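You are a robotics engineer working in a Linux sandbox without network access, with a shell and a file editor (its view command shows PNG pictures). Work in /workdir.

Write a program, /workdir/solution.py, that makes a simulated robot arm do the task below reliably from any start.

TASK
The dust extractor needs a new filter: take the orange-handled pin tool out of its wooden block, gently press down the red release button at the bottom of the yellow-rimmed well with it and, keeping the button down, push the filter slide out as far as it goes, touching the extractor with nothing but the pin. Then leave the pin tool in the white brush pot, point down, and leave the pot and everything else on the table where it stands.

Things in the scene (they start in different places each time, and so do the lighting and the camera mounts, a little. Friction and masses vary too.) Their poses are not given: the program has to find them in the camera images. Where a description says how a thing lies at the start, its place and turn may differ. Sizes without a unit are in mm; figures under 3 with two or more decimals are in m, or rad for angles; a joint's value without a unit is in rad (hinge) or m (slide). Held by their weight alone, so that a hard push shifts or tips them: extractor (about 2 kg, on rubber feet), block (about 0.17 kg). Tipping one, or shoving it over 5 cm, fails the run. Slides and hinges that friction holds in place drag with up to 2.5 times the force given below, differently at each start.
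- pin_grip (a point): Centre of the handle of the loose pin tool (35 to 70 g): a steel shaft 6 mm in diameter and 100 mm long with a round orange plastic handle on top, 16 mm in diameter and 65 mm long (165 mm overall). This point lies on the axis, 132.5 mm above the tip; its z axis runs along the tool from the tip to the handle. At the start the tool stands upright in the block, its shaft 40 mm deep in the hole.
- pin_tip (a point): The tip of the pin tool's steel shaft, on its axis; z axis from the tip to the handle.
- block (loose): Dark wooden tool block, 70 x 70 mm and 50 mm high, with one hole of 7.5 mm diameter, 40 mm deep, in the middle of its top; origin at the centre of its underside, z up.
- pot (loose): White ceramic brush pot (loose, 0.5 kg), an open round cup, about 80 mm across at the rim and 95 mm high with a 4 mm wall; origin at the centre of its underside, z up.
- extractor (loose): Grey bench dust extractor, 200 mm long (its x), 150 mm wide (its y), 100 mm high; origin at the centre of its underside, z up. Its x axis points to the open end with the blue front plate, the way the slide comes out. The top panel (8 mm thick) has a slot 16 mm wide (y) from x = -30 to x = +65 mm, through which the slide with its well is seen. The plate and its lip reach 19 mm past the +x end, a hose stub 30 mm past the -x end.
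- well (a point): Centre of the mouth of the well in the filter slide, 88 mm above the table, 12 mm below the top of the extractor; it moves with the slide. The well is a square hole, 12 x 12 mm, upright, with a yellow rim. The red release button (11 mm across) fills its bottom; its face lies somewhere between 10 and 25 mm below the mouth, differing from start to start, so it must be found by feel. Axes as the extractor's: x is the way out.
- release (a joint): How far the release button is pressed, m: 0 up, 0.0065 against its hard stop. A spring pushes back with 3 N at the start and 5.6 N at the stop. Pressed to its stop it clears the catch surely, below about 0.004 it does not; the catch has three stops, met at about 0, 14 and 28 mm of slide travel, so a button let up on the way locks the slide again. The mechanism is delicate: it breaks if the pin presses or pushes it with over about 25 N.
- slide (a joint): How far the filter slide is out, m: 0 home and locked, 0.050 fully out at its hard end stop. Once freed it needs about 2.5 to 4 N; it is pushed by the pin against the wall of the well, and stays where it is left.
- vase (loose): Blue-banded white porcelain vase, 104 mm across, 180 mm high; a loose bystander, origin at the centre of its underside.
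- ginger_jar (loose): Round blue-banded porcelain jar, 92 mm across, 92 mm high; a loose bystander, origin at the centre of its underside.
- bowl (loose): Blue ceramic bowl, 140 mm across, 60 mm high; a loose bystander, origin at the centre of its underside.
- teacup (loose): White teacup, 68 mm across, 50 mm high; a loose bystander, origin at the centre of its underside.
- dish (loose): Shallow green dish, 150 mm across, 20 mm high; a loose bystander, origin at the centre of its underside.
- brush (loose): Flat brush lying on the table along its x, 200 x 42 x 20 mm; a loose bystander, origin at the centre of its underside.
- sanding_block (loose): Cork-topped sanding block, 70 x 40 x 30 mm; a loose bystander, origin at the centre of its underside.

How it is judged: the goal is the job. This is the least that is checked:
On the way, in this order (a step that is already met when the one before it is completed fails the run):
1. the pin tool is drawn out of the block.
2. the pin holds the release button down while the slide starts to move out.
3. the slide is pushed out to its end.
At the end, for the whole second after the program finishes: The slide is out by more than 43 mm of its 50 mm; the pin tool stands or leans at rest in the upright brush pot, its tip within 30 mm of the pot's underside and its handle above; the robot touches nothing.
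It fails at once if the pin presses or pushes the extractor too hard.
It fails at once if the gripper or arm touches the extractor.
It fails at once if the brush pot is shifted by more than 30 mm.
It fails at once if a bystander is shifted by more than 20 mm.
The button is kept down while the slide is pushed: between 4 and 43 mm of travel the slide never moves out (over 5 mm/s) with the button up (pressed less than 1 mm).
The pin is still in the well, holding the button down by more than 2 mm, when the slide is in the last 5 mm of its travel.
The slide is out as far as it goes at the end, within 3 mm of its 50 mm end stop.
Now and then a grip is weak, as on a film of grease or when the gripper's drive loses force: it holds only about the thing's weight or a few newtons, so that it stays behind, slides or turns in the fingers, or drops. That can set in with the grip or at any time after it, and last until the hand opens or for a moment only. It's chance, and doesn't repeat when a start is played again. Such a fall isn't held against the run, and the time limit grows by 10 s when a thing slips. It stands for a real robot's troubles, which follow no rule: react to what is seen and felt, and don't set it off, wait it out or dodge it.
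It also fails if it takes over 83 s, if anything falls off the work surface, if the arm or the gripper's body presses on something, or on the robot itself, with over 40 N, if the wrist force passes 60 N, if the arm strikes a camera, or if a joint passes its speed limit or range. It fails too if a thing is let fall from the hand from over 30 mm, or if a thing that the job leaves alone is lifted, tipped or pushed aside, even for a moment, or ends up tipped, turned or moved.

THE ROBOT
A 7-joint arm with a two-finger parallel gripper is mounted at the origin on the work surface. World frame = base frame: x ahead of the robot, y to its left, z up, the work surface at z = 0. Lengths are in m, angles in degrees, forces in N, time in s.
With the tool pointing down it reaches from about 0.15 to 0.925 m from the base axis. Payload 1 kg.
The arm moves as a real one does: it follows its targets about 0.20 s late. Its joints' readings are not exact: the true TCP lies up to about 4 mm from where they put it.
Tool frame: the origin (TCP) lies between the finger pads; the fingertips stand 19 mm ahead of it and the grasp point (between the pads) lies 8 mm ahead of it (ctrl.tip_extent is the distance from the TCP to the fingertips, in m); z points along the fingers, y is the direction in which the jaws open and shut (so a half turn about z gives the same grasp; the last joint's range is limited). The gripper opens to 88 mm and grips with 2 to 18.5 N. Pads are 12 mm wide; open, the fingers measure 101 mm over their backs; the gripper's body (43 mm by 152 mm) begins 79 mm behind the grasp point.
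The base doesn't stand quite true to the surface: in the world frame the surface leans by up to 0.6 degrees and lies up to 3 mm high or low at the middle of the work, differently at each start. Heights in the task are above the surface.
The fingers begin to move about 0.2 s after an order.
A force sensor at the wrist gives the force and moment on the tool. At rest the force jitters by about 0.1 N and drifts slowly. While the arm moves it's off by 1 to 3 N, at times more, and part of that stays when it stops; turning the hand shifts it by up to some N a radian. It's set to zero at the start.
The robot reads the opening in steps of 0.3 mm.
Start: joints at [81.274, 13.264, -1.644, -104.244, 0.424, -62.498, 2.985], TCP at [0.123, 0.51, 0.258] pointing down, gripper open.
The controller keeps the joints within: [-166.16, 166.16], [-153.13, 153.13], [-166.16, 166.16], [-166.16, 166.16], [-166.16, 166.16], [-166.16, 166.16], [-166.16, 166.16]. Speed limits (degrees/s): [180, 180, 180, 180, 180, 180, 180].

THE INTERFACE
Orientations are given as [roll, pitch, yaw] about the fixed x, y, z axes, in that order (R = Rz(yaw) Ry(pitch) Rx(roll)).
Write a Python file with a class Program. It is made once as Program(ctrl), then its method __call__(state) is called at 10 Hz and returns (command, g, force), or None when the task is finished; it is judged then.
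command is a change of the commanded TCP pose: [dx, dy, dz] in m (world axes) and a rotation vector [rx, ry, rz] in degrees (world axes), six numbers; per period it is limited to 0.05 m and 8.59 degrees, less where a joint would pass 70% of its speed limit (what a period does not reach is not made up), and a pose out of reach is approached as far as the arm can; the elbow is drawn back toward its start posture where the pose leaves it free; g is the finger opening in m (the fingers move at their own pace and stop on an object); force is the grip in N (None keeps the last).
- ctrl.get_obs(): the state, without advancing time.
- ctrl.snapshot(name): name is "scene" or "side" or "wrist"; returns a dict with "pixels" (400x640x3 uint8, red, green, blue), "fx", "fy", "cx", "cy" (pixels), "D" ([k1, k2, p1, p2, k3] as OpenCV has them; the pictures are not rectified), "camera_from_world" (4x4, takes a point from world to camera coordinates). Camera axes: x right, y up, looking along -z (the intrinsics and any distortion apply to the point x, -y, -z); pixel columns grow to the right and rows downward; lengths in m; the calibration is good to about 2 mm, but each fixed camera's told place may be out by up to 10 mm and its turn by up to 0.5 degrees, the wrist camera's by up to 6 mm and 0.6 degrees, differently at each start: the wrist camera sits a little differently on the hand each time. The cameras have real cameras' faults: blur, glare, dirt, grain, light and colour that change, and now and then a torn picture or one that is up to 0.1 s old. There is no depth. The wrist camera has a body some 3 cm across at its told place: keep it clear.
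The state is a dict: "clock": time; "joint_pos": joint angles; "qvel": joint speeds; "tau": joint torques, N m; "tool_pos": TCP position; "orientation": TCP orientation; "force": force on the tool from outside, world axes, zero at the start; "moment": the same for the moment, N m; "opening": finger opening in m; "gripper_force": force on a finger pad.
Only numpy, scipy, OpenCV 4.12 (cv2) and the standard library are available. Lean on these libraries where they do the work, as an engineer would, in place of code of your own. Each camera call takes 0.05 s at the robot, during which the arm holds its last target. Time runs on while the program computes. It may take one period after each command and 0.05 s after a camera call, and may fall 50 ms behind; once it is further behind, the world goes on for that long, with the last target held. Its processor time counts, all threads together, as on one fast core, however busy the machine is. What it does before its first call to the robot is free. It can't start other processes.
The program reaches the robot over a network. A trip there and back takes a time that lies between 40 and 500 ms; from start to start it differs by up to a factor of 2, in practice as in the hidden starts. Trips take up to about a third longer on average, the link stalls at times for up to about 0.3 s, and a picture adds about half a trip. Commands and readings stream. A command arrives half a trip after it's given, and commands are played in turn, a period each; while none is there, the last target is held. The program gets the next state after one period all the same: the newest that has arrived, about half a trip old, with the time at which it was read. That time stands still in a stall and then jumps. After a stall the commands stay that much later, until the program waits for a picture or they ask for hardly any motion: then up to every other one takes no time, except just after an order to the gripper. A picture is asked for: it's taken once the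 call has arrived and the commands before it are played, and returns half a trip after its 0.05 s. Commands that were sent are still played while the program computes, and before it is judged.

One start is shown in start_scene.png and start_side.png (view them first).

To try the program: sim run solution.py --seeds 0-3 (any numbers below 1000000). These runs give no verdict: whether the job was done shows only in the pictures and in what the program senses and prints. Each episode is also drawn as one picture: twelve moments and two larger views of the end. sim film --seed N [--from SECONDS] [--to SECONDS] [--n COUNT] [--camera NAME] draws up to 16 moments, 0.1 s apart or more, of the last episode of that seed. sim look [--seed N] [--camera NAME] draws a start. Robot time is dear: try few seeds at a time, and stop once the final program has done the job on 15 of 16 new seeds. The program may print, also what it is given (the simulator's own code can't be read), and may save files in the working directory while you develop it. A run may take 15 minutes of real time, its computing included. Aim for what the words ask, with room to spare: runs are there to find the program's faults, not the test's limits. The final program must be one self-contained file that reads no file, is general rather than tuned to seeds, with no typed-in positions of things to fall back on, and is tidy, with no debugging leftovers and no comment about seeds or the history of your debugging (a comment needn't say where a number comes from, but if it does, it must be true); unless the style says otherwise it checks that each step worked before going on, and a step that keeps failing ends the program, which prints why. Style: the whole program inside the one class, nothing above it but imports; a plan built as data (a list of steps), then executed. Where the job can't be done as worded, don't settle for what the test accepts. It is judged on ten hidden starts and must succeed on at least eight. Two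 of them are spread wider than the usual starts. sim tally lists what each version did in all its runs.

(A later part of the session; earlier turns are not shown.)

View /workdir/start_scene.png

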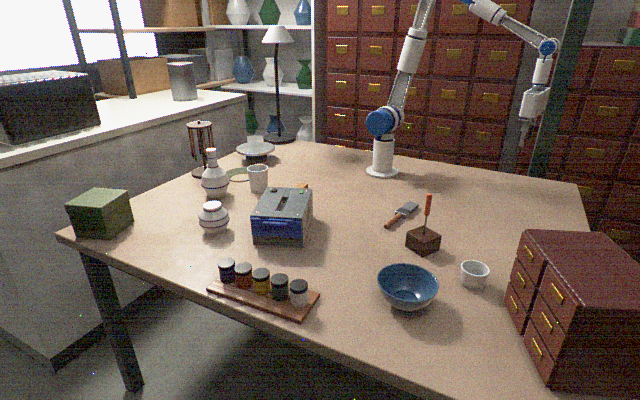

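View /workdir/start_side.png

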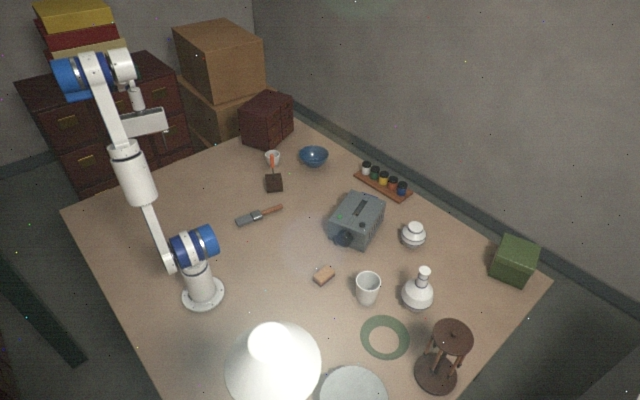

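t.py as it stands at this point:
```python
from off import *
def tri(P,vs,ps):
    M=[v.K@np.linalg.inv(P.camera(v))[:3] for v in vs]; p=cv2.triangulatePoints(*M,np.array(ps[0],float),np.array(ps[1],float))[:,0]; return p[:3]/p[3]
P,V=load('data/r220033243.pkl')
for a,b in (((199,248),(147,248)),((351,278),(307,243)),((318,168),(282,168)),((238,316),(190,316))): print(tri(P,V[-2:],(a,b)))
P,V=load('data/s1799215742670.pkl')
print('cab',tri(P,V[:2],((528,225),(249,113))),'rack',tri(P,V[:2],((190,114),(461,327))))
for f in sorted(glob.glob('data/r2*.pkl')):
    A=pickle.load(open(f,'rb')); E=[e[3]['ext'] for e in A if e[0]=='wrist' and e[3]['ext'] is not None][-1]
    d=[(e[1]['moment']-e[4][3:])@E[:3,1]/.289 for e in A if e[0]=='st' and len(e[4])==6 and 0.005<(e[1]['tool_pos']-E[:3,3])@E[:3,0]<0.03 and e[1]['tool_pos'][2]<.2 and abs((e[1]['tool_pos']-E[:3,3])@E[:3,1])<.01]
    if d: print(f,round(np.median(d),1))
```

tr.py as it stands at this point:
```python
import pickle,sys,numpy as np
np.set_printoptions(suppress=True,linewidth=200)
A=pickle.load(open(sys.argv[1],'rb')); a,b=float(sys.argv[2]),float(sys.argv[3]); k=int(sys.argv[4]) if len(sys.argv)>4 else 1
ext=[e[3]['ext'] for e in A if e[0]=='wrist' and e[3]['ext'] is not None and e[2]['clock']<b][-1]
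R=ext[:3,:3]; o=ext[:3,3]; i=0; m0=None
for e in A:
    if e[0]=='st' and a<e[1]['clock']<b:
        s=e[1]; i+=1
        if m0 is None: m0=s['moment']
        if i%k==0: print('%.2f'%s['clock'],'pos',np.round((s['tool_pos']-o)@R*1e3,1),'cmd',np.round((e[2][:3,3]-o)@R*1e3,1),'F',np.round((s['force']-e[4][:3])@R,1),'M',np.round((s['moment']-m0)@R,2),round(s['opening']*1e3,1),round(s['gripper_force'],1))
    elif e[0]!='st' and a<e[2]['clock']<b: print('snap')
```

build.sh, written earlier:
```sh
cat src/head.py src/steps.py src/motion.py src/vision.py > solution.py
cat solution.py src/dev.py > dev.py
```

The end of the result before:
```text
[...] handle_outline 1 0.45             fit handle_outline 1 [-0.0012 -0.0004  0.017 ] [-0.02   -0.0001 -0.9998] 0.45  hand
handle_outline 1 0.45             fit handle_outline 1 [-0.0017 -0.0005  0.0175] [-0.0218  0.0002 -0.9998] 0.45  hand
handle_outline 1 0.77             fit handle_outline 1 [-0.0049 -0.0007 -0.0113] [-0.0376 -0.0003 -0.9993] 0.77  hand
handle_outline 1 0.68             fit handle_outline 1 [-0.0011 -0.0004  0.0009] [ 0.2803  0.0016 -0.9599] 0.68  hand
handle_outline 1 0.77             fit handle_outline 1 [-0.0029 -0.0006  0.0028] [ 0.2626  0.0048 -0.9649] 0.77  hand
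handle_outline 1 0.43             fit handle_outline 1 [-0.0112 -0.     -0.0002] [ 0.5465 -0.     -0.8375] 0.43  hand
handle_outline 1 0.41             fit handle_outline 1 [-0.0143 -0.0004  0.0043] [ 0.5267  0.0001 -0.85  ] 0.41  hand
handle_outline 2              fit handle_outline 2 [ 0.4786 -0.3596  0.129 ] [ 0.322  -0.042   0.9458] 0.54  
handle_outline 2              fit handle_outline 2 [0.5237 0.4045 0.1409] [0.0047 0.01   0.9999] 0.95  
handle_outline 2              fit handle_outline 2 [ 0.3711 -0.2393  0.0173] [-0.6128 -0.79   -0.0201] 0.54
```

```bash
cd /workdir; awk '/^seed/{s=$2} /fit /{c[s]++; L[s]=L[s]"\n"$0} END{for(k in c) if(c[k]>14) print k, c[k], L[k]}' o.log | cut -c1-110 | head -70; cat > sheet.py <<'E'
import sys,cv2,numpy as np
ims=[cv2.putText(cv2.resize(cv2.imread(f)[675:],(960,360)),f[5:],(5,40),0,.7,(0,255,255),2) for f in sys.argv[1:]]
if len(ims)%2: ims.append(ims[0]*0)
cv2.imwrite('v.png',np.vstack([np.hstack(ims[i:i+2]) for i in range(0,len(ims),2)]))
E
python3 sheet.py $(grep -o "pics/film.*png" o.log)
```

View /workdir/v.png

```text
18: 49 
            fit extractor_outline 2 [ 0.493  -0.0316  0.0045] [-0.005   0.0033  1.    ] 1.0 [-0.0018 -0.0048  
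            fit handle_outline 1 [0.4194 0.2119 0.1432] [-0.0029  0.0003  1.    ] 0.88  
            fit handle_outline 2 [0.4197 0.2127 0.1466] [-0.0028  0.0073  1.    ] 0.88  
            fit handle_outline 1 [-0.0008 -0.0006 -0.01  ] [ 0.0056  0.0003 -1.    ] 0.91  hand
            fit handle_outline 1 [-0.0008 -0.0006 -0.0099] [ 0.0053  0.0009 -1.    ] 0.95  hand
            fit pin_outline 1 [-0.0008 -0.0006 -0.0095] [-0.0005 -0.0042 -1.    ] 0.89  hand
            fit extractor_outline 1 [ 0.4935 -0.0317  0.0045] [-0.0073  0.0017  1.    ] 1.0  
            fit extractor_outline 1 [ 0.4932 -0.0317  0.0033] [-0.008   0.0025  1.    ] 1.0  
            fit pin_outline 1 [-0.001  -0.0006 -0.0162] [-0.005  -0.0038 -1.    ] 0.82  hand
            fit handle_outline 1 [-0.0008 -0.0004 -0.0162] [-0.0009  0.0007 -1.    ] 0.71  hand
            fit pin_outline 1 [-0.0015 -0.0006 -0.0157] [-0.0075 -0.003  -1.    ] 0.8  hand
            fit handle_outline 1 [-0.0008 -0.0006 -0.0156] [ 0.0131  0.0001 -0.9999] 0.64  hand
            fit pin_outline 1 [-0.0014 -0.0006 -0.0157] [-0.0074 -0.0031 -1.    ] 0.8  hand
            fit handle_outline 1 [-0.0008 -0.0004 -0.0162] [-0.0007  0.0005 -1.    ] 0.66  hand
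            fit pin_outline 1 [-0.0014 -0.0006 -0.0157] [-0.0073 -0.0029 -1.    ] 0.82  hand
            fit handle_outline 1 [-0.0007 -0.0005  0.023 ] [-0.0174 -0.0002 -0.9998] 0.36  hand
            fit pin_outline 1 [-0.0012 -0.0006  0.0205] [-0.0002 -0.0026 -1.    ] 0.34  hand
            fit handle_outline 1 [-0.0023 -0.0006 -0.0144] [-0.034   0.0002 -0.9994] 0.7  hand
            fit pin_outline 1 [-0.0022 -0.0007 -0.0149] [-0.0118 -0.0034 -0.9999] 0.82  hand
            fit handle_outline 1 [ 0.0008 -0.0003 -0.0159] [ 0.066   0.0007 -0.9978] 0.64  hand
            fit pin_outline 1 [-0.0005 -0.0005 -0.0168] [ 0.0008 -0.0021 -1.    ] 0.8  hand
            fit handle_outline 1 [-0.0061 -0.0008 -0.0102] [-0.0711  0.     -0.9975] 0.7  hand
            fit pin_outline 1 [-0.0051 -0.0009 -0.012 ] [-0.0272 -0.0042 -0.9996] 0.8  hand
            fit handle_outline 1 [ 0.003  -0.0005 -0.0066] [ 0.2825  0.0009 -0.9593] 0.46  hand
            fit pin_outline 1 [ 0.0023 -0.0008 -0.0058] [ 0.2885  0.0116 -0.9574] 0.6  hand
            fit handle_outline 1 [-0.0123  0.0002  0.0078] [ 0.6176  0.0003 -0.7865] 0.27  hand
            fit pin_outline 1 [-0.0083  0.0021  0.0003] [ 0.6538 -0.0116 -0.7566] 0.28  hand
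            fit rim_outline 1 [ 0.5343 -0.3944  0.0009] [0. 0. 1.] 1.0  
            fit handle_outline 1 [-0.0013 -0.0005 -0.0157] [ 0.0009 -0.0026 -1.    ] 0.86  hand
            fit handle_outline 1 [-0.0011 -0.0004 -0.0158] [ 0.0061  0.0002 -1.    ] 0.84  hand
            fit handle_outline 1 [-0.0015 -0.0005 -0.0154] [ 0.0003 -0.0003 -1.    ] 0.84  hand
            fit handle_outline 1 [-0.0013 -0.0005 -0.0116] [ 0.0642  0.0004 -0.9979] 0.73  hand
            fit handle_outline 1 [-0.0012 -0.0005 -0.0158] [ 0.0084  0.0004 -1.    ] 0.84  hand
            fit handle_outline 1 [-0.0008 -0.0003 -0.025 ] [-0.1192 -0.     -0.9929] 0.66  hand
            fit handle_outline 1 [-0.0009 -0.0004 -0.0247] [-0.1402 -0.0014 -0.9901] 0.66  hand
            fit handle_outline 1 [-0.0012 -0.0004  0.017 ] [-0.02   -0.0001 -0.9998] 0.45  hand
            fit handle_outline 1 [-0.0017 -0.0005  0.0175] [-0.0218  0.0002 -0.9998] 0.45  hand
            fit handle_outline 1 [-0.0012 -0.0004 -0.0157] [-0.0006 -0.     -1.    ] 0.86  hand
            fit handle_outline 1 [-0.0016 -0.0005 -0.0153] [-0.0019 -0.0005 -1.    ] 0.84  hand
            fit handle_outline 1 [-0.0006 -0.0004 -0.0168] [ 0.0321  0.0002 -0.9995] 0.82  hand
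            fit handle_outline 1 [-0.0011 -0.0005 -0.0159] [ 0.0068  0.0001 -1.    ] 0.84  hand
            fit handle_outline 1 [-0.0049 -0.0007 -0.0113] [-0.0376 -0.0003 -0.9993] 0.77  hand
            fit handle_outline 1 [-0.0037 -0.0007 -0.0127] [-0.033  -0.0018 -0.9995] 0.86  hand
            fit handle_outline 1 [-0.0011 -0.0004  0.0009] [ 0.2803  0.0016 -0.9599] 0.68  hand
            fit handle_outline 1 [-0.0029 -0.0006  0.0028] [ 0.2626  0.0048 -0.9649] 0.77  hand
            fit handle_outline 1 [-0.0112 -0.     -0.0002] [ 0.5465 -0.     -0.8375] 0.43  hand
            fit handle_outline 1 [-0.0143 -0.0004  0.0043] [ 0.5267  0.0001 -0.85  ] 0.41  hand
            fit handle_outline 2 [ 0.4786 -0.3596  0.129 ] [ 0.322  -0.042   0.9458] 0.54  
            fit handle_outline 2 [ 0.4962 -0.3669  0.1295] [-0.314   0.2383  0.919 ] 1.0
```

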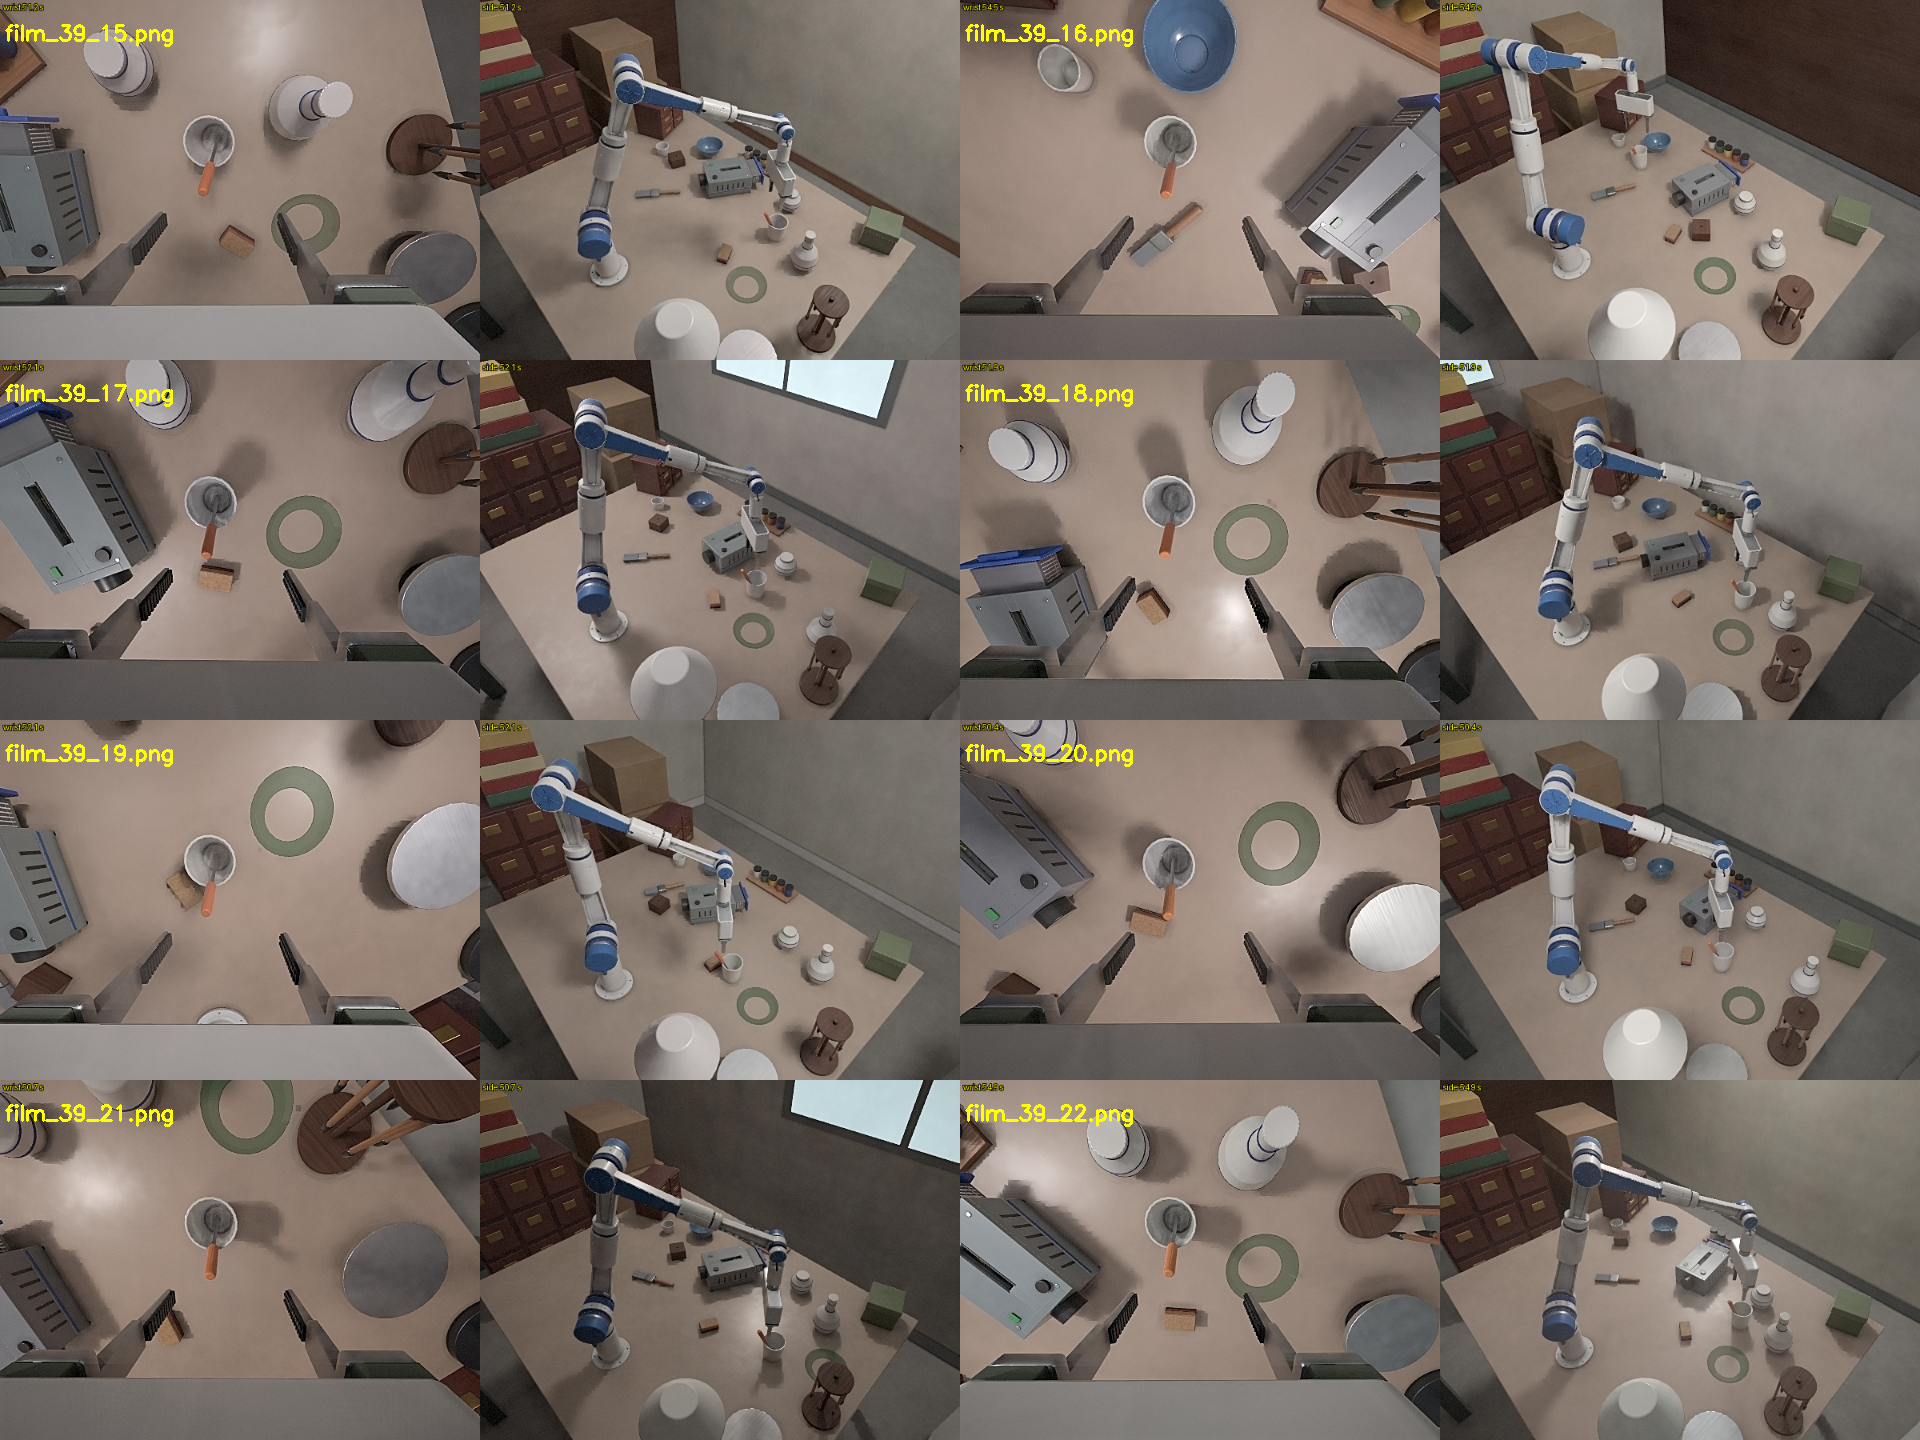

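```bash
cd /workdir; cat > t.py <<'E'
import pickle,re,numpy as np
for seed,f in zip(re.findall(r'seed (\d+): ran',open('o.log').read()),re.findall(r'LOG (\S+)',open('o.log').read())):
    A=pickle.load(open(f,'rb')); Es=[e[3]['ext'] for e in A if e[0]=='wrist' and e[3]['ext'] is not None]; E=Es[-1]
    S=[e for e in A if e[0]=='st']; p=np.array([(e[1]['tool_pos']-E[:3,3])@E[:3,:3] for e in S]); F=np.array([(e[1]['force']-e[4][:3])@E[:3,:3] for e in S])
    m=(p[:,0]>-.006)&(p[:,0]<.042)&(p[:,2]<.2)&(abs(p[:,1])<.01); k=np.argmax(p[:,0]*m); m[k:]=False
    g=np.array([e[1]['gripper_force'] for e in S]); h=np.array([e[3]==0 for e in S])&np.array([.013<e[1]['opening']<.017 for e in S])
    print(seed,'z range %.1f'%(np.ptp(p[m,2])*1e3),'Fz %.1f..%.1f'%(F[m,2].min(),F[m,2].max()),'drag %.1f'%-np.median(F[m,0]),'mingrip %.1f'%g[h].min(),'ext moved %.1f'%(1e3*np.linalg.norm((E-Es[5])[:2,3])))
E
python3 t.py; python3 tr.py data/r220811691.pkl 25 35 2
```

```text
15 z range 0.3 Fz 8.7..12.1 drag 4.9 mingrip 18.5 ext moved 0.9
16 z range 0.1 Fz 8.8..13.4 drag 6.1 mingrip 18.5 ext moved 0.5
17 z range 0.1 Fz 8.7..12.0 drag 3.9 mingrip 18.5 ext moved 0.3
18 z range 0.1 Fz 9.0..11.8 drag 3.4 mingrip 11.9 ext moved 0.2
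19 z range 0.2 Fz 8.9..12.8 drag 4.9 mingrip 18.5 ext moved 0.1
20 z range 0.3 Fz 9.0..11.9 drag 3.7 mingrip 0.1 ext moved 1.1
21 z range 0.2 Fz 8.8..11.3 drag 3.8 mingrip 18.5 ext moved 0.6
22 z range 0.1 Fz 8.7..11.6 drag 3.2 mingrip 18.5 ext moved 0.9
25.17 pos [-10.9   0.6 204.3] cmd [-11.    0.6 199.6] F [0.4 0.4 0.1] M [-0.    0.01  0.  ] 15.5 11.9
25.35 pos [-10.9   0.6 202.3] cmd [-11.    0.6 197.3] F [-0.1  0.4  0.1] M [-0.   -0.   -0.01] 15.5 11.9
25.57 pos [-10.9   0.6 199.8] cmd [-11.    0.6 195. ] F [-0.   0.3 -0. ] M [-0.01  0.    0.  ] 15.5 11.9
25.77 pos [-10.9   0.6 197.5] cmd [-11.    0.6 192.6] F [-0.   0.4  0.3] M [-0.    0.01 -0.01] 15.5 11.9
25.96 pos [-10.9   0.6 195.3] cmd [-11.    0.6 190.3] F [ 0.2  0.3 -0.1] M [-0.01 -0.01 -0.  ] 15.5 11.9
26.16 pos [-11.    0.6 192.9] cmd [-11.1   0.6 188. ] F [-0.3  0.1  0.2] M [-0.01 -0.   -0.01] 15.5 11.9
26.36 pos [-11.    0.6 190.6] cmd [-11.1   0.6 185.6] F [0.1 0.1 0.1] M [-0.01  0.   -0.  ] 15.5 11.9
26.54 pos [-10.7   0.7 188.9] cmd [-11.1   0.6 183.3] F [-0.3 -0.   1.3] M [-0.01  0.04 -0.  ] 15.5 11.9
26.77 pos [-10.9   0.6 186. ] cmd [-11.1   0.6 181. ] F [-0.2  0.   1.5] M [-0.01  0.02  0.01] 15.5 11.9
26.97 pos [-10.7   0.7 183.8] cmd [-11.1   0.6 178.8] F [-0.3  0.3  2.8] M [-0.03  0.08 -0.01] 15.5 18.5
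27.16 pos [-10.7   0.7 181.7] cmd [-11.1   0.6 177. ] F [-0.4  0.1  3.6] M [-0.03  0.1  -0.  ] 15.5 18.5
27.36 pos [-10.7   0.7 179.5] cmd [-11.1   0.6 177. ] F [-0.5 -0.1  4.4] M [-0.04  0.11  0.  ] 15.5 18.5
27.56 pos [-10.7   0.7 177.8] cmd [-11.1   0.6 177. ] F [-0.3  0.1  5.7] M [-0.04  0.11 -0.01] 15.5 18.5
27.74 pos [-10.6   0.8 177.7] cmd [-11.1   0.6 176.6] F [-0.5  0.   6.5] M [-0.05  0.18  0.  ] 15.5 18.5
27.95 pos [-10.5   0.9 177.7] cmd [-11.1   0.6 176.2] F [-0.5  0.   6.7] M [-0.07  0.21 -0.  ] 15.5 18.5
28.15 pos [-10.4   0.9 177.7] cmd [-10.9   0.6 176. ] F [-0.9 -0.2  7.7] M [-0.09  0.26  0.  ] 15.5 18.5
28.34 pos [-10.3   1.  177.6] cmd [ -9.9   0.6 176. ] F [-1.1 -0.2  9.3] M [-0.12  0.35  0.  ] 15.5 18.5
28.57 pos [-10.2   0.9 177.5] cmd [ -8.1   0.6 176.1] F [-1.3 -0.1 11. ] M [-0.11  0.43  0.01] 15.5 18.5
28.77 pos [ -9.7   0.9 177.4] cmd [ -5.5   0.6 176.4] F [-2.1 -0.3 12.7] M [-0.12  0.71  0.  ] 15.5 18.5
28.96 pos [ -8.4   0.9 177.4] cmd [ -2.7   0.6 176.8] F [-2.1 -0.3 11.6] M [-0.08  0.66  0.  ] 15.5 18.5
29.16 pos [ -6.6   0.9 177.4] cmd [  0.1   0.6 177.1] F [-3.1 -0.1 12.2] M [-0.07  0.91 -0.01] 15.5 18.5
29.37 pos [ -4.1   0.9 177.4] cmd [  2.9   0.6 177.4] F [-3.2  0.  11.6] M [-0.04  0.91 -0.  ] 15.5 18.5
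29.55 pos [ -1.8   0.9 177.4] cmd [  5.7   0.6 177.5] F [-3.4  0.3 10.5] M [-0.02  0.91 -0.  ] 15.5 18.5
29.77 pos [  1.    0.9 177.5] cmd [  8.5   0.6 177.6] F [-3.5  0.1 10.1] M [0.   0.9  0.01] 15.5 18.5
29.96 pos [  3.6   0.9 177.5] cmd [ 11.3   0.6 177.6] F [-3.3  0.2  9.7] M [ 0.02  0.9  -0.  ] 15.5 18.5
30.16 pos [  6.3   0.9 177.5] cmd [ 14.1   0.6 177.6] F [-3.3  0.2  9.5] M [ 0.01  0.89 -0.  ] 15.5 18.5
30.36 pos [  9.1   0.9 177.5] cmd [ 16.9   0.6 177.7] F [-3.5  0.2  9.7] M [0.02 0.9  0.  ] 15.5 18.5
30.57 pos [ 12.    0.9 177.5] cmd [ 19.7   0.6 177.7] F [-3.4  0.1  9.5] M [ 0.02  0.9  -0.  ] 15.5 18.5
30.75 pos [ 14.    0.9 177.6] cmd [ 22.5   0.6 177.7] F [-3.5  0.4  9.4] M [ 0.    0.9  -0.01] 15.5 18.5
30.97 pos [ 16.9   0.9 177.6] cmd [ 25.3   0.6 177.7] F [-3.4  0.   9.4] M [ 0.01  0.9  -0.01] 15.5 18.5
31.16 pos [ 19.5   0.9 177.6] cmd [ 28.1   0.6 177.7] F [-3.5  0.1  9.7] M [-0.01  0.9   0.  ] 15.5 18.5
31.37 pos [ 22.4   0.9 177.6] cmd [ 30.9   0.5 177.7] F [-3.4 -0.1  9.5] M [-0.01  0.9   0.01] 15.5 18.5
31.55 pos [ 25.    0.9 177.6] cmd [ 33.7   0.5 177.7] F [-3.3  0.1  9.5] M [-0.01  0.9   0.  ] 15.5 18.5
31.75 pos [ 27.7   0.9 177.6] cmd [ 36.5   0.5 177.7] F [-3.3  0.1  9.4] M [-0.   0.9  0. ] 15.5 18.5
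31.93 pos [ 30.2   0.9 177.6] cmd [ 39.3   0.5 177.7] F [-3.6  0.   9.4] M [-0.01  0.9  -0.  ] 15.5 18.5
32.17 pos [ 33.6   0.9 177.6] cmd [ 41.2   0.5 177.7] F [-3.5  0.2  9.6] M [-0.01  0.9  -0.01] 15.5 18.5
32.37 pos [ 36.4   0.9 177.6] cmd [ 42.2   0.5 177.7] F [-3.5  0.3  9.5] M [-0.01  0.9  -0.01] 15.5 18.5
32.57 pos [ 38.7   0.9 177.6] cmd [ 43.2   0.5 177.7] F [-3.5  0.3  9. ] M [-0.    0.88 -0.01] 15.5 18.5
32.77 pos [ 39.9   0.9 177.6] cmd [ 44.2   0.5 177.7] F [-3.5  0.4  9.3] M [-0.01  0.88 -0.01] 15.5 18.5
32.96 pos [ 40.9   0.9 177.6] cmd [ 45.2   0.5 177.7] F [-3.4  0.3  9.3] M [-0.01  0.88 -0.01] 15.5 18.5
33.16 pos [ 41.9   0.9 177.6] cmd [ 46.2   0.5 177.7] F [-3.4  0.3  9.2] M [-0.    0.89 -0.01] 15.5 18.5
33.36 pos [ 42.9   0.9 177.6] cmd [ 47.2   0.5 177.7] F [-3.6  0.1  9.4] M [ 0.    0.91 -0.01] 15.5 18.5
33.56 pos [ 43.3   1.  177.6] cmd [ 48.2   0.5 177.8] F [-4.6  0.2 10.5] M [-0.02  1.22 -0.  ] 15.5 18.5
33.77 pos [ 43.7   1.  177.5] cmd [ 44.5   0.5 177.8] F [-5.7 -0.1 11.7] M [-0.05  1.53 -0.01] 15.5 18.5
33.96 pos [ 44.    1.1 177.5] cmd [ 39.7   0.5 177.8] F [-6.5 -0.1 12.4] M [-0.07  1.74  0.  ] 15.5 18.6
34.17 pos [ 43.7   1.  177.5] cmd [ 38.5   0.5 177.8] F [-5.4  0.1 12.4] M [-0.    1.47 -0.01] 15.5 18.5
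34.34 pos [ 42.3   0.7 177.7] cmd [ 38.5   0.5 177.8] F [-1.4  0.3  8.5] M [ 0.04  0.42 -0.01] 15.5 18.5
34.56 pos [ 40.9   0.4 177.8] cmd [ 38.5   0.5 180.9] F [0.6 0.1 6.8] M [ 0.01 -0.12 -0.  ] 15.5 18.5
34.77 pos [ 40.7   0.3 177.9] cmd [ 38.6   0.5 190.3] F [0.6 0.  6.5] M [ 0.01 -0.18  0.  ] 15.5 18.5
34.96 pos [ 39.8  -0.2 178.9] cmd [ 38.7   0.5 205.8] F [1.  0.1 4.6] M [ 0.07 -0.27 -0.01] 15.5 18.5
```

```bash
cd /workdir && sh build.sh && wc solution.py && sim tally | tail -30 && cat solution.py | head -330
```

```text
 1120  7029 60628 solution.py
versions 1-7: 20 runs
version 8, f_8_find_button_grease.py: 1 runs, on seeds 8; peak wrist force 13 N, highest fall 58 mm, largest shift of a thing to be left alone 0 mm
version 9, f_9_push_drive.py: 1 runs, on seeds 9; peak wrist force 17 N, highest fall 0 mm, largest shift of a thing to be left alone 0 mm
version 10, f_10_aim_drop.py: 1 runs, on seeds 10; peak wrist force 1 N, highest fall 132 mm, largest shift of a thing to be left alone 0 mm
version 11, f_8_find_button_grease.py: 1 runs, on seeds 8; peak wrist force 5 N, highest fall 25 mm, largest shift of a thing to be left alone 0 mm
version 12, f_9_push_drive.py: 1 runs, on seeds 9; peak wrist force 13 N, highest fall 1 mm, largest shift of a thing to be left alone 0 mm
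version 13, f_10_aim_drop.py: 1 runs, on seeds 10; peak wrist force 13 N, highest fall 134 mm, largest shift of a thing to be left alone 0 mm
version 14, f_8_find_button_grease.py: 1 runs, on seeds 8; peak wrist force 14 N, highest fall 1 mm, largest shift of a thing to be left alone 0 mm
version 15, f_11_push_grease.py: 1 runs, on seeds 11; peak wrist force 13 N, highest fall 1 mm, largest shift of a thing to be left alone 0 mm
version 16, f_12_find_pot_drop.py: 1 runs, on seeds 12; peak wrist force 14 N, highest fall 137 mm, largest shift of a thing to be left alone 2 mm
version 17, f.py: 1 runs, on seeds 13; peak wrist force 14 N, highest fall 0 mm, largest shift of a thing to be left alone 0 mm
version 18, f_14_draw_pin_behind.py: 1 runs, on seeds 14; peak wrist force 13 N, highest fall 1 mm, largest shift of a thing to be left alone 0 mm
version 19, dev.py: 8 runs, on seeds 15-22; peak wrist force 14 N, highest fall 1 mm, largest shift of a thing to be left alone 0 mm
The program as it stands hasn't run.
from collections import Counter
from itertools import product
from types import SimpleNamespace

import cv2
import numpy as np
from scipy import fft
from scipy.optimize import least_squares
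from scipy.spatial.transform import Rotation


class Program:
    """Opens the dust extractor's filter slide with the pin tool and leaves the tool in the brush pot.

    Things are found roughly from above, then measured by fitting their outlines to the wrist camera's
    pictures. The button, the slide's end stop and the pot's bottom are found by feel.
    Each step is a generator of commands. A step that did not work raises a Setback, which names the
    remedy: the plan to carry on with. Lengths are in m, angles in rad, forces in N.
    """

    class Setback(Exception):
        """A step did not work. `remedy` is a key for `replan`."""

        def __init__(self, reason, remedy="again"):
            super().__init__(reason)
            self.remedy = remedy

    # The pin. Its frame lies at the handle's centre, z from the tip to the handle.
    TIP, HALF_HANDLE = 0.1325, 0.0325
    HANDLE_PROFILE = ((0.0076, 0.0290), (0.0068, 0.0314), (0.005, 0.0325))  # (radius, z), as it looks
    TIP_IN_BLOCK = 0.010
    SKEW_NOISE = 0.04  # a smaller turn in the fingers cannot be told from none

    # The extractor, in its own frame, and the pot.
    TOP = 0.100
    WELL = np.array([-0.012, 0, 0.088])  # the well's mouth with the slide at home
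    SLOT_TRIM = 0.011                    # outer edge of the dark strips beside the slot
    STROKE, BUTTON_STROKE = 0.050, 0.0065
    POT_HEIGHT, POT_RADIUS = 0.095, 0.040

    # The robot.
    PERIOD = 0.1
    TURN_RATE = 1.35
    GRIP = 18.5
    GRIP_DEPTH = 0.0105    # TCP below the handle's centre: the pads then lie along the handle's length
    SENSOR_BEHIND = 0.167  # from the force sensor to the TCP
    CARRY_HEIGHT = 0.195   # of the pin's tip: above the tallest bystander
    ATTEMPTS = 4
    TIME_LIMIT, SLIP_ALLOWANCE = 83.0, 10.0

    # Forces at the pin's tip.
    TOUCH = 1.8        # something has been met
    LET_UP = 4.5       # less than the button's spring gives at its stop
    ON_STOP = 7.2      # more than the spring can give: the button is on its stop
    HOLD = (7.5, 9.5)  # kept on the button while the slide is pushed
    MOST_FORCE = 12.5  # half of what breaks the mechanism

    # Vision.
    REACH = ((0.10, 0.85), (-0.60, 0.60))  # the part of the table that is searched
    EXTRACTOR_CELL, SPECTRUM = 0.005, (270, 180)
    MOUNT_SPREAD = np.array([0.004, 0.004, 0.004, 0.006, 0.006, 0.006])
    EDGE = 0.02      # the faintest edge that counts, as a share of the picture's brightness
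    GOOD_FIT = 0.65  # the share of an outline that must lie on edges

    def __init__(self, ctrl):
        self.ctrl = ctrl
        self.state = None
        self.target = None                 # commanded hand pose
        self.opening = 0.088               # commanded finger opening
        self.zero = np.zeros(6)            # force and moment that count as no contact
        self.mount = None                  # told pose of the wrist camera in the tool frame
        self.mount_error = np.zeros(6)     # its fitted correction: shift and rotation vector
        self.views, self.fixed_views = [], []
        self.extractor = self.pot = None   # poses in the world
        self.block = None                  # rough places (x, y)
        self.pot_guess = None
        self.pin = None                    # the pin's pose in the world while it is not held
        self.held = None                   # the pin's pose in the tool frame while it is held
        self.gripped = None                # the same, just after the fingers shut
        self.grasp = self.pin_view = None  # the planned grip, and the picture it was planned from
        self.work_yaw = None               # the hand's yaw at the well
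        self.well = self.button = None     # the mouth, and the TCP's height when the button was met
        self.slide, self.slide_out = 0.0, False
        self.drags = []                    # the slide's resistance along its way
        self.pot_floor = None              # height at which the pin's tip met the pot's bottom
        self.regrips = self.misses = 0
        self.failures = Counter()
        self.deadline = self.TIME_LIMIT
        self.extractor_templates = self.make_extractor_templates()

        self.prepare = [self.survey, self.measure_extractor, self.choose_pin]
        self.fetch = [self.approach_pin, self.grip_pin, self.draw_pin]
        self.open_slide = [self.aim, self.find_button, self.press, self.push, self.withdraw]
        self.put_away = [self.find_pot, self.lower_pin, self.let_go]
        self.plan = self.prepare + self.fetch + self.open_slide + self.put_away + [self.inspect]
        self.commands = self.execute()

    def __call__(self, state):
        self.state = state
        return next(self.commands, None)

    # ------------------------------------------------------------------ the plan

    def execute(self):
        self.target = self.measured_hand()
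        while self.plan:
            step = self.plan.pop(0)
            print(f"{self.state['clock']:5.1f} s  {step.__name__}")
            try:
                for command in step():
                    yield command
                    if self.held is not None and self.state["opening"] < 0.008:
                        raise self.Setback("the pin has left the fingers", "search")
            except self.Setback as setback:
                self.failures[step] += 1
                if setback.remedy == "stop" or self.failures[step] >= self.ATTEMPTS:
                    print(f"Giving up in {step.__name__}: {setback}.")
                    return
                print(f"{self.state['clock']:5.1f} s    {setback}; remedy: {setback.remedy}")
                self.plan = self.replan(step, setback.remedy)
        print("Finished: the slide is out and the pin is in the pot.")

    def replan(self, step, remedy):
        """The steps that finish the job after `step` met a setback."""
        finish = self.put_away + [self.inspect]
        rest = finish if self.slide_out else self.open_slide + finish
        search = [self.back_off] + ([self.inspect] if self.slide_out else [self.search_pin] + self.fetch + rest)
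        return {
            "again": [step] + self.plan,
            "survey": self.prepare + self.fetch + rest,
            "other pin": [self.choose_pin] + self.fetch + rest,
            "search": search,
            "fetch": self.fetch + rest,
            "grip anew": [self.regrip, self.draw_pin] + rest,
            "grip anew in the well": [self.unload, self.regrip, self.ease_off] + self.open_slide[1:] + finish,
            "grip anew in the pot": self.put_away + [self.search_pin] + self.fetch + rest,
            "aim anew": [self.lift_clear] + rest,
        }[remedy]

    # ------------------------------------------------------------------ steps: looking round

    def survey(self):
        """See the whole table from above."""
        self.fixed_views = [self.look("scene"), self.look("side")]
        if self.mount is None:
            self.look()
        side = 0.15 * (0, 1, -1, 0)[self.failures[self.measure_extractor]]
        yield from self.go(self.downward((0.36, side, 0.42), 0, np.radians(20)), 0.45)
        self.views.append(self.look())
        self.extractor = self.spot_extractor(self.views)

    def measure_extractor(self):
        """Two close views, half a turn apart, give the extractor's pose and the camera's mounting error."""
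        well = self.apply(self.extractor, self.WELL)
        bearing = self.heading(well)
        middle = bearing + np.clip(self.wrap(2 * (self.heading(self.extractor[:, 0]) - bearing)) / 2, -0.6, 0.6)
        pin = self.spot_pin(self.fixed_views + self.views)[0]
        quarter = np.pi / 2 if self.heading(pin) > middle else -np.pi / 2
        for yaw in (middle - quarter, middle + quarter):
            yield from self.go(self.over(well, 0.235, yaw), 0.4)
            self.views.append(self.look())
        pose, share, error = self.fit(self.views[-2:], self.extractor_outline, self.extractor,
                                      (0.02, 0.02, 0.005, 0.008, 0.008, 0.1), (16, 8, 4, 2), calibrate=True)
        if share < self.GOOD_FIT:
            raise self.Setback("the extractor's outline does not fit the pictures", "survey")
        self.extractor, self.mount_error = pose, error
        out = self.heading(pose[:, 0])
        # The jaws shut along the way out, so that the pads' length bears the push on the slide.
        self.work_yaw = min((out - np.pi / 2, out + np.pi / 2),
                            key=lambda yaw: abs(self.wrap(yaw - bearing - quarter / 3)))

    def choose_pin(self):
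        """Take the likeliest place of the pin; two failed looks rule a place out."""
        places = self.spot_pin(self.fixed_views + self.views)
        self.block = places[self.failures[self.approach_pin] // 2]
        self.pin = self.frame((*self.block, self.TIP_IN_BLOCK + self.TIP))
        yield self.nudge()

    # ------------------------------------------------------------------ steps: taking the pin

    def approach_pin(self):
        """Measure the pin from close by and bring the open fingers in front of its handle."""
        self.opening = 0.044
        hover = self.grasp_pose() @ self.frame((-0.03, 0, -0.095))
        if hover[2, 3] < 0.2:
            yield from self.move(self.frame((0, 0, 0.22 - hover[2, 3])) @ hover)
        yield from self.go(hover, 0.45)
        view = self.look()
        self.views.append(view)
        in_block = self.gripped is None and self.failures[self.grip_pin] == 0
        lean = 0.004 if in_block else 0.015
        pose, share, _ = self.fit([view], self.handle_outline, self.pin,
                                  (0.02, 0.02, 0.002, lean, lean, 0.001), (16, 8, 4, 2))
        if share < self.GOOD_FIT:
            raise self.Setback("the pin's handle is not where it was expected", "other pin" if in_block else "search")
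        self.pin, self.pin_view = pose, view
        self.grasp = self.grasp_pose()
        yield from self.move(self.grasp @ self.frame((0, 0, -0.075)))

    def grip_pin(self):
        """Put the fingers round the handle, centre them on a last picture and shut them."""
        lying = self.pin[2, 2] < 0.7
        goal = self.frame((0, 0, 0.01 if lying else 0)) @ self.grasp
        yield from self.go(goal, 0.15)
        view = self.look()
        view.clear[:] = 1
        lean = 0.005 if self.pin[2, 2] > 0.9995 else 0.03
        pose, share, _ = self.fit([self.pin_view, view], self.handle_outline, self.pin,
                                  (0.01, 0.01, 0.005, lean, lean, 0.001), (12, 6, 3, 2))
        if share < self.GOOD_FIT:
            raise self.Setback("the handle is not between the fingers", "search")
        error = goal[:3, 3] + pose[:3, 3] - self.pin[:3, 3] - self.state["tool_pos"]
        self.pin = pose
        if np.linalg.norm(error * (1, 1, 0.3)) > (0.004 if lying else 0.0013):
            yield from self.go(self.shifted(error))
            error[2] = 0
        if lying:
            # On the table the fingertips feel for the surface; on anything else they keep clear of it.
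            yield from self.tare()
            depth = (0.017 if pose[2, 3] < 0.025 else 0.009) - error[2]
            contact = yield from self.feel_down(self.state["tool_pos"][2] - depth, 0.005)
            height = self.state["tool_pos"][2] if contact is None else contact + 0.001
            yield self.nudge((0, 0, height - self.target[2, 3]))
        yield from self.shut()
        view = self.look()
        held = np.linalg.inv(view.hand) @ self.pin
        self.held = self.between_pads(held[0, 3], held[2, 3], self.skew(held))
        self.track_pin(view, self.handle_outline)
        self.gripped = self.held

    def draw_pin(self):
        """Lift a little and see that the pin comes along before drawing it right out."""
        if self.grip_yields():
            raise self.Setback("the grip is weak", "grip anew")
        start, rise = self.target.copy(), 0.022
        yield from self.go(self.shifted((0, 0, rise)), 0.06)
        slip = self.track_pin(self.look(), self.handle_outline)
        if slip > 0.004 or self.grip_yields():
            yield from self.go(self.frame((0, 0, min(slip, rise))) @ start, 0.06)
            raise self.Setback("the pin slides in the fingers", "grip anew")
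        self.regrips = 0
        yield from self.move(self.shifted((0, 0, 0.03)), 0.12, 0.3)
        yield from self.raise_tip(self.CARRY_HEIGHT, 0.3)

    # ------------------------------------------------------------------ steps: the slide

    def aim(self):
        """Measure the pin's tip and the well in one picture, then bring the tip over the well."""
        if not self.fit_for_pushing():
            raise self.Setback("the pin is held too badly to push with", "grip anew in the pot")
        hand = self.pin_upright(self.work_yaw)
        across = self.downward((0, 0, 0), self.work_yaw)[:3, 0]
        beside = self.apply(self.extractor, self.WELL + (self.slide, 0, 0.055)) - 0.04 * across
        yield from self.go(self.tip_at(beside, hand))
        view = self.look()
        self.views.append(view)
        if self.track_pin(view, self.pin_outline) > 0.006:
            self.note_slip()
            raise self.Setback("the pin has moved in the fingers")
        pose, share, _ = self.fit([view], self.extractor_outline, self.extractor,
                                  (0.003, 0.003, 0.003, 0.004, 0.004, 0.02), (6, 3, 2))
        if share < self.GOOD_FIT:
            raise self.Setback("the extractor's outline does not fit the picture")
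        self.extractor = pose
        travel = self.slide_travel(view)
        if travel is not None and self.slide > 0:
            self.slide = travel
        sidestep = (0, 0.003, -0.003)[self.misses % 3]
        self.well = self.apply(pose, self.WELL + (self.slide, 0, 0)) + sidestep * across
        yield from self.go(self.tip_at(self.well + (0, 0, 0.016)), 0.15)
        yield from self.tare()

    def find_button(self):
        """Feel down the well: slowly past the mouth, where the tip could meet the rim, then faster."""
        mouth = self.well[2] + self.state["tool_pos"][2] - self.tip()[2]
        self.button = yield from self.feel_down(mouth - 0.004, 0.004, self.well)
        if self.button is None:
            self.button = yield from self.feel_down(mouth - 0.031, 0.007 if self.slide == 0 else 0.004)
        if self.button is None:
            raise self.Setback("the pin gives way in the fingers", "grip anew in the well")
        if self.button > mouth - 0.004:
            self.misses += 1
            raise self.Setback("the tip has missed the well", "aim anew")

    def press(self):
        """Press the button until its hard stop is felt. With the slide part way out it may be down already."""
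        at_home = self.slide == 0
        bottom = self.button - self.BUTTON_STROKE - 0.0014
        while self.target[2, 3] > bottom + 1e-4 and self.felt()[2] < self.ON_STOP:
            yield self.nudge((0, 0, max(bottom - self.target[2, 3], -0.001 if at_home else -0.0004)))
        if self.felt()[2] >= self.ON_STOP:
            yield self.nudge((0, 0, max(self.state["tool_pos"][2] - 0.002 - self.target[2, 3], 0)))
        yield from self.wait(4)
        for _ in range(40):
            pressed = self.button - self.state["tool_pos"][2]
            if pressed > self.BUTTON_STROKE + 0.004 or self.grip_yields():
                raise self.Setback("the pin gives way in the fingers", "grip anew in the well")
            if self.felt()[2] > self.ON_STOP and (pressed > self.BUTTON_STROKE - 0.0015 or not at_home):
                return
            if self.felt()[2] > self.MOST_FORCE:
                break
            yield self.nudge((0, 0, -0.0002))
        raise self.Setback("the button does not go down", "aim anew")

    def push(self):
        """Push the slide out, holding the button on its stop, until the drag rises at the end stop."""
        out = self.extractor[:3, 0]
        home = self.apply(self.extractor, self.WELL)
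        level = self.state["tool_pos"] @ self.extractor[:3, 2]
        speed, setback = 0.0, self.Setback("the slide does not reach its end stop", "aim anew")
        for _ in range(150):
            travel, drag, pressure = (self.tip() - home) @ out, self.drag(), self.felt()[2]
            sunk = level - self.state["tool_pos"] @ self.extractor[:3, 2]
            if travel < self.STROKE - 0.002:
                self.drags.append(drag)
            elif drag > np.percentile(self.drags or [7], 70) + 1.5 or travel > self.STROKE + 0.015:
                setback = None
                break
            if pressure < self.LET_UP or sunk > 0.003 or self.grip_yields():
                setback = self.Setback("the pin gives way in the fingers", "grip anew in the well")
                break
            if drag > self.MOST_FORCE:
                break
            speed = min(speed + 0.002, 0.014 if travel < self.STROKE - 0.008 else 0.005)
            ease = np.clip(6e-5 * (pressure - np.clip(pressure, *self.HOLD)), -1.5e-4, 3e-4 if sunk > -0.0007 else 0)
            yield self.nudge(out * speed * self.PERIOD + (0, 0, ease))
        # Take the load off the well's wall before anything else is done.
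        self.slide = float(np.clip(travel - 0.003 - 0.0005 * drag, 0.001, self.STROKE))
        back = (self.tip(self.target) - home) @ out - (self.slide + 0.001)
        yield from self.move(self.shifted(-out * max(back, 0)), 0.03, 0.1)
```

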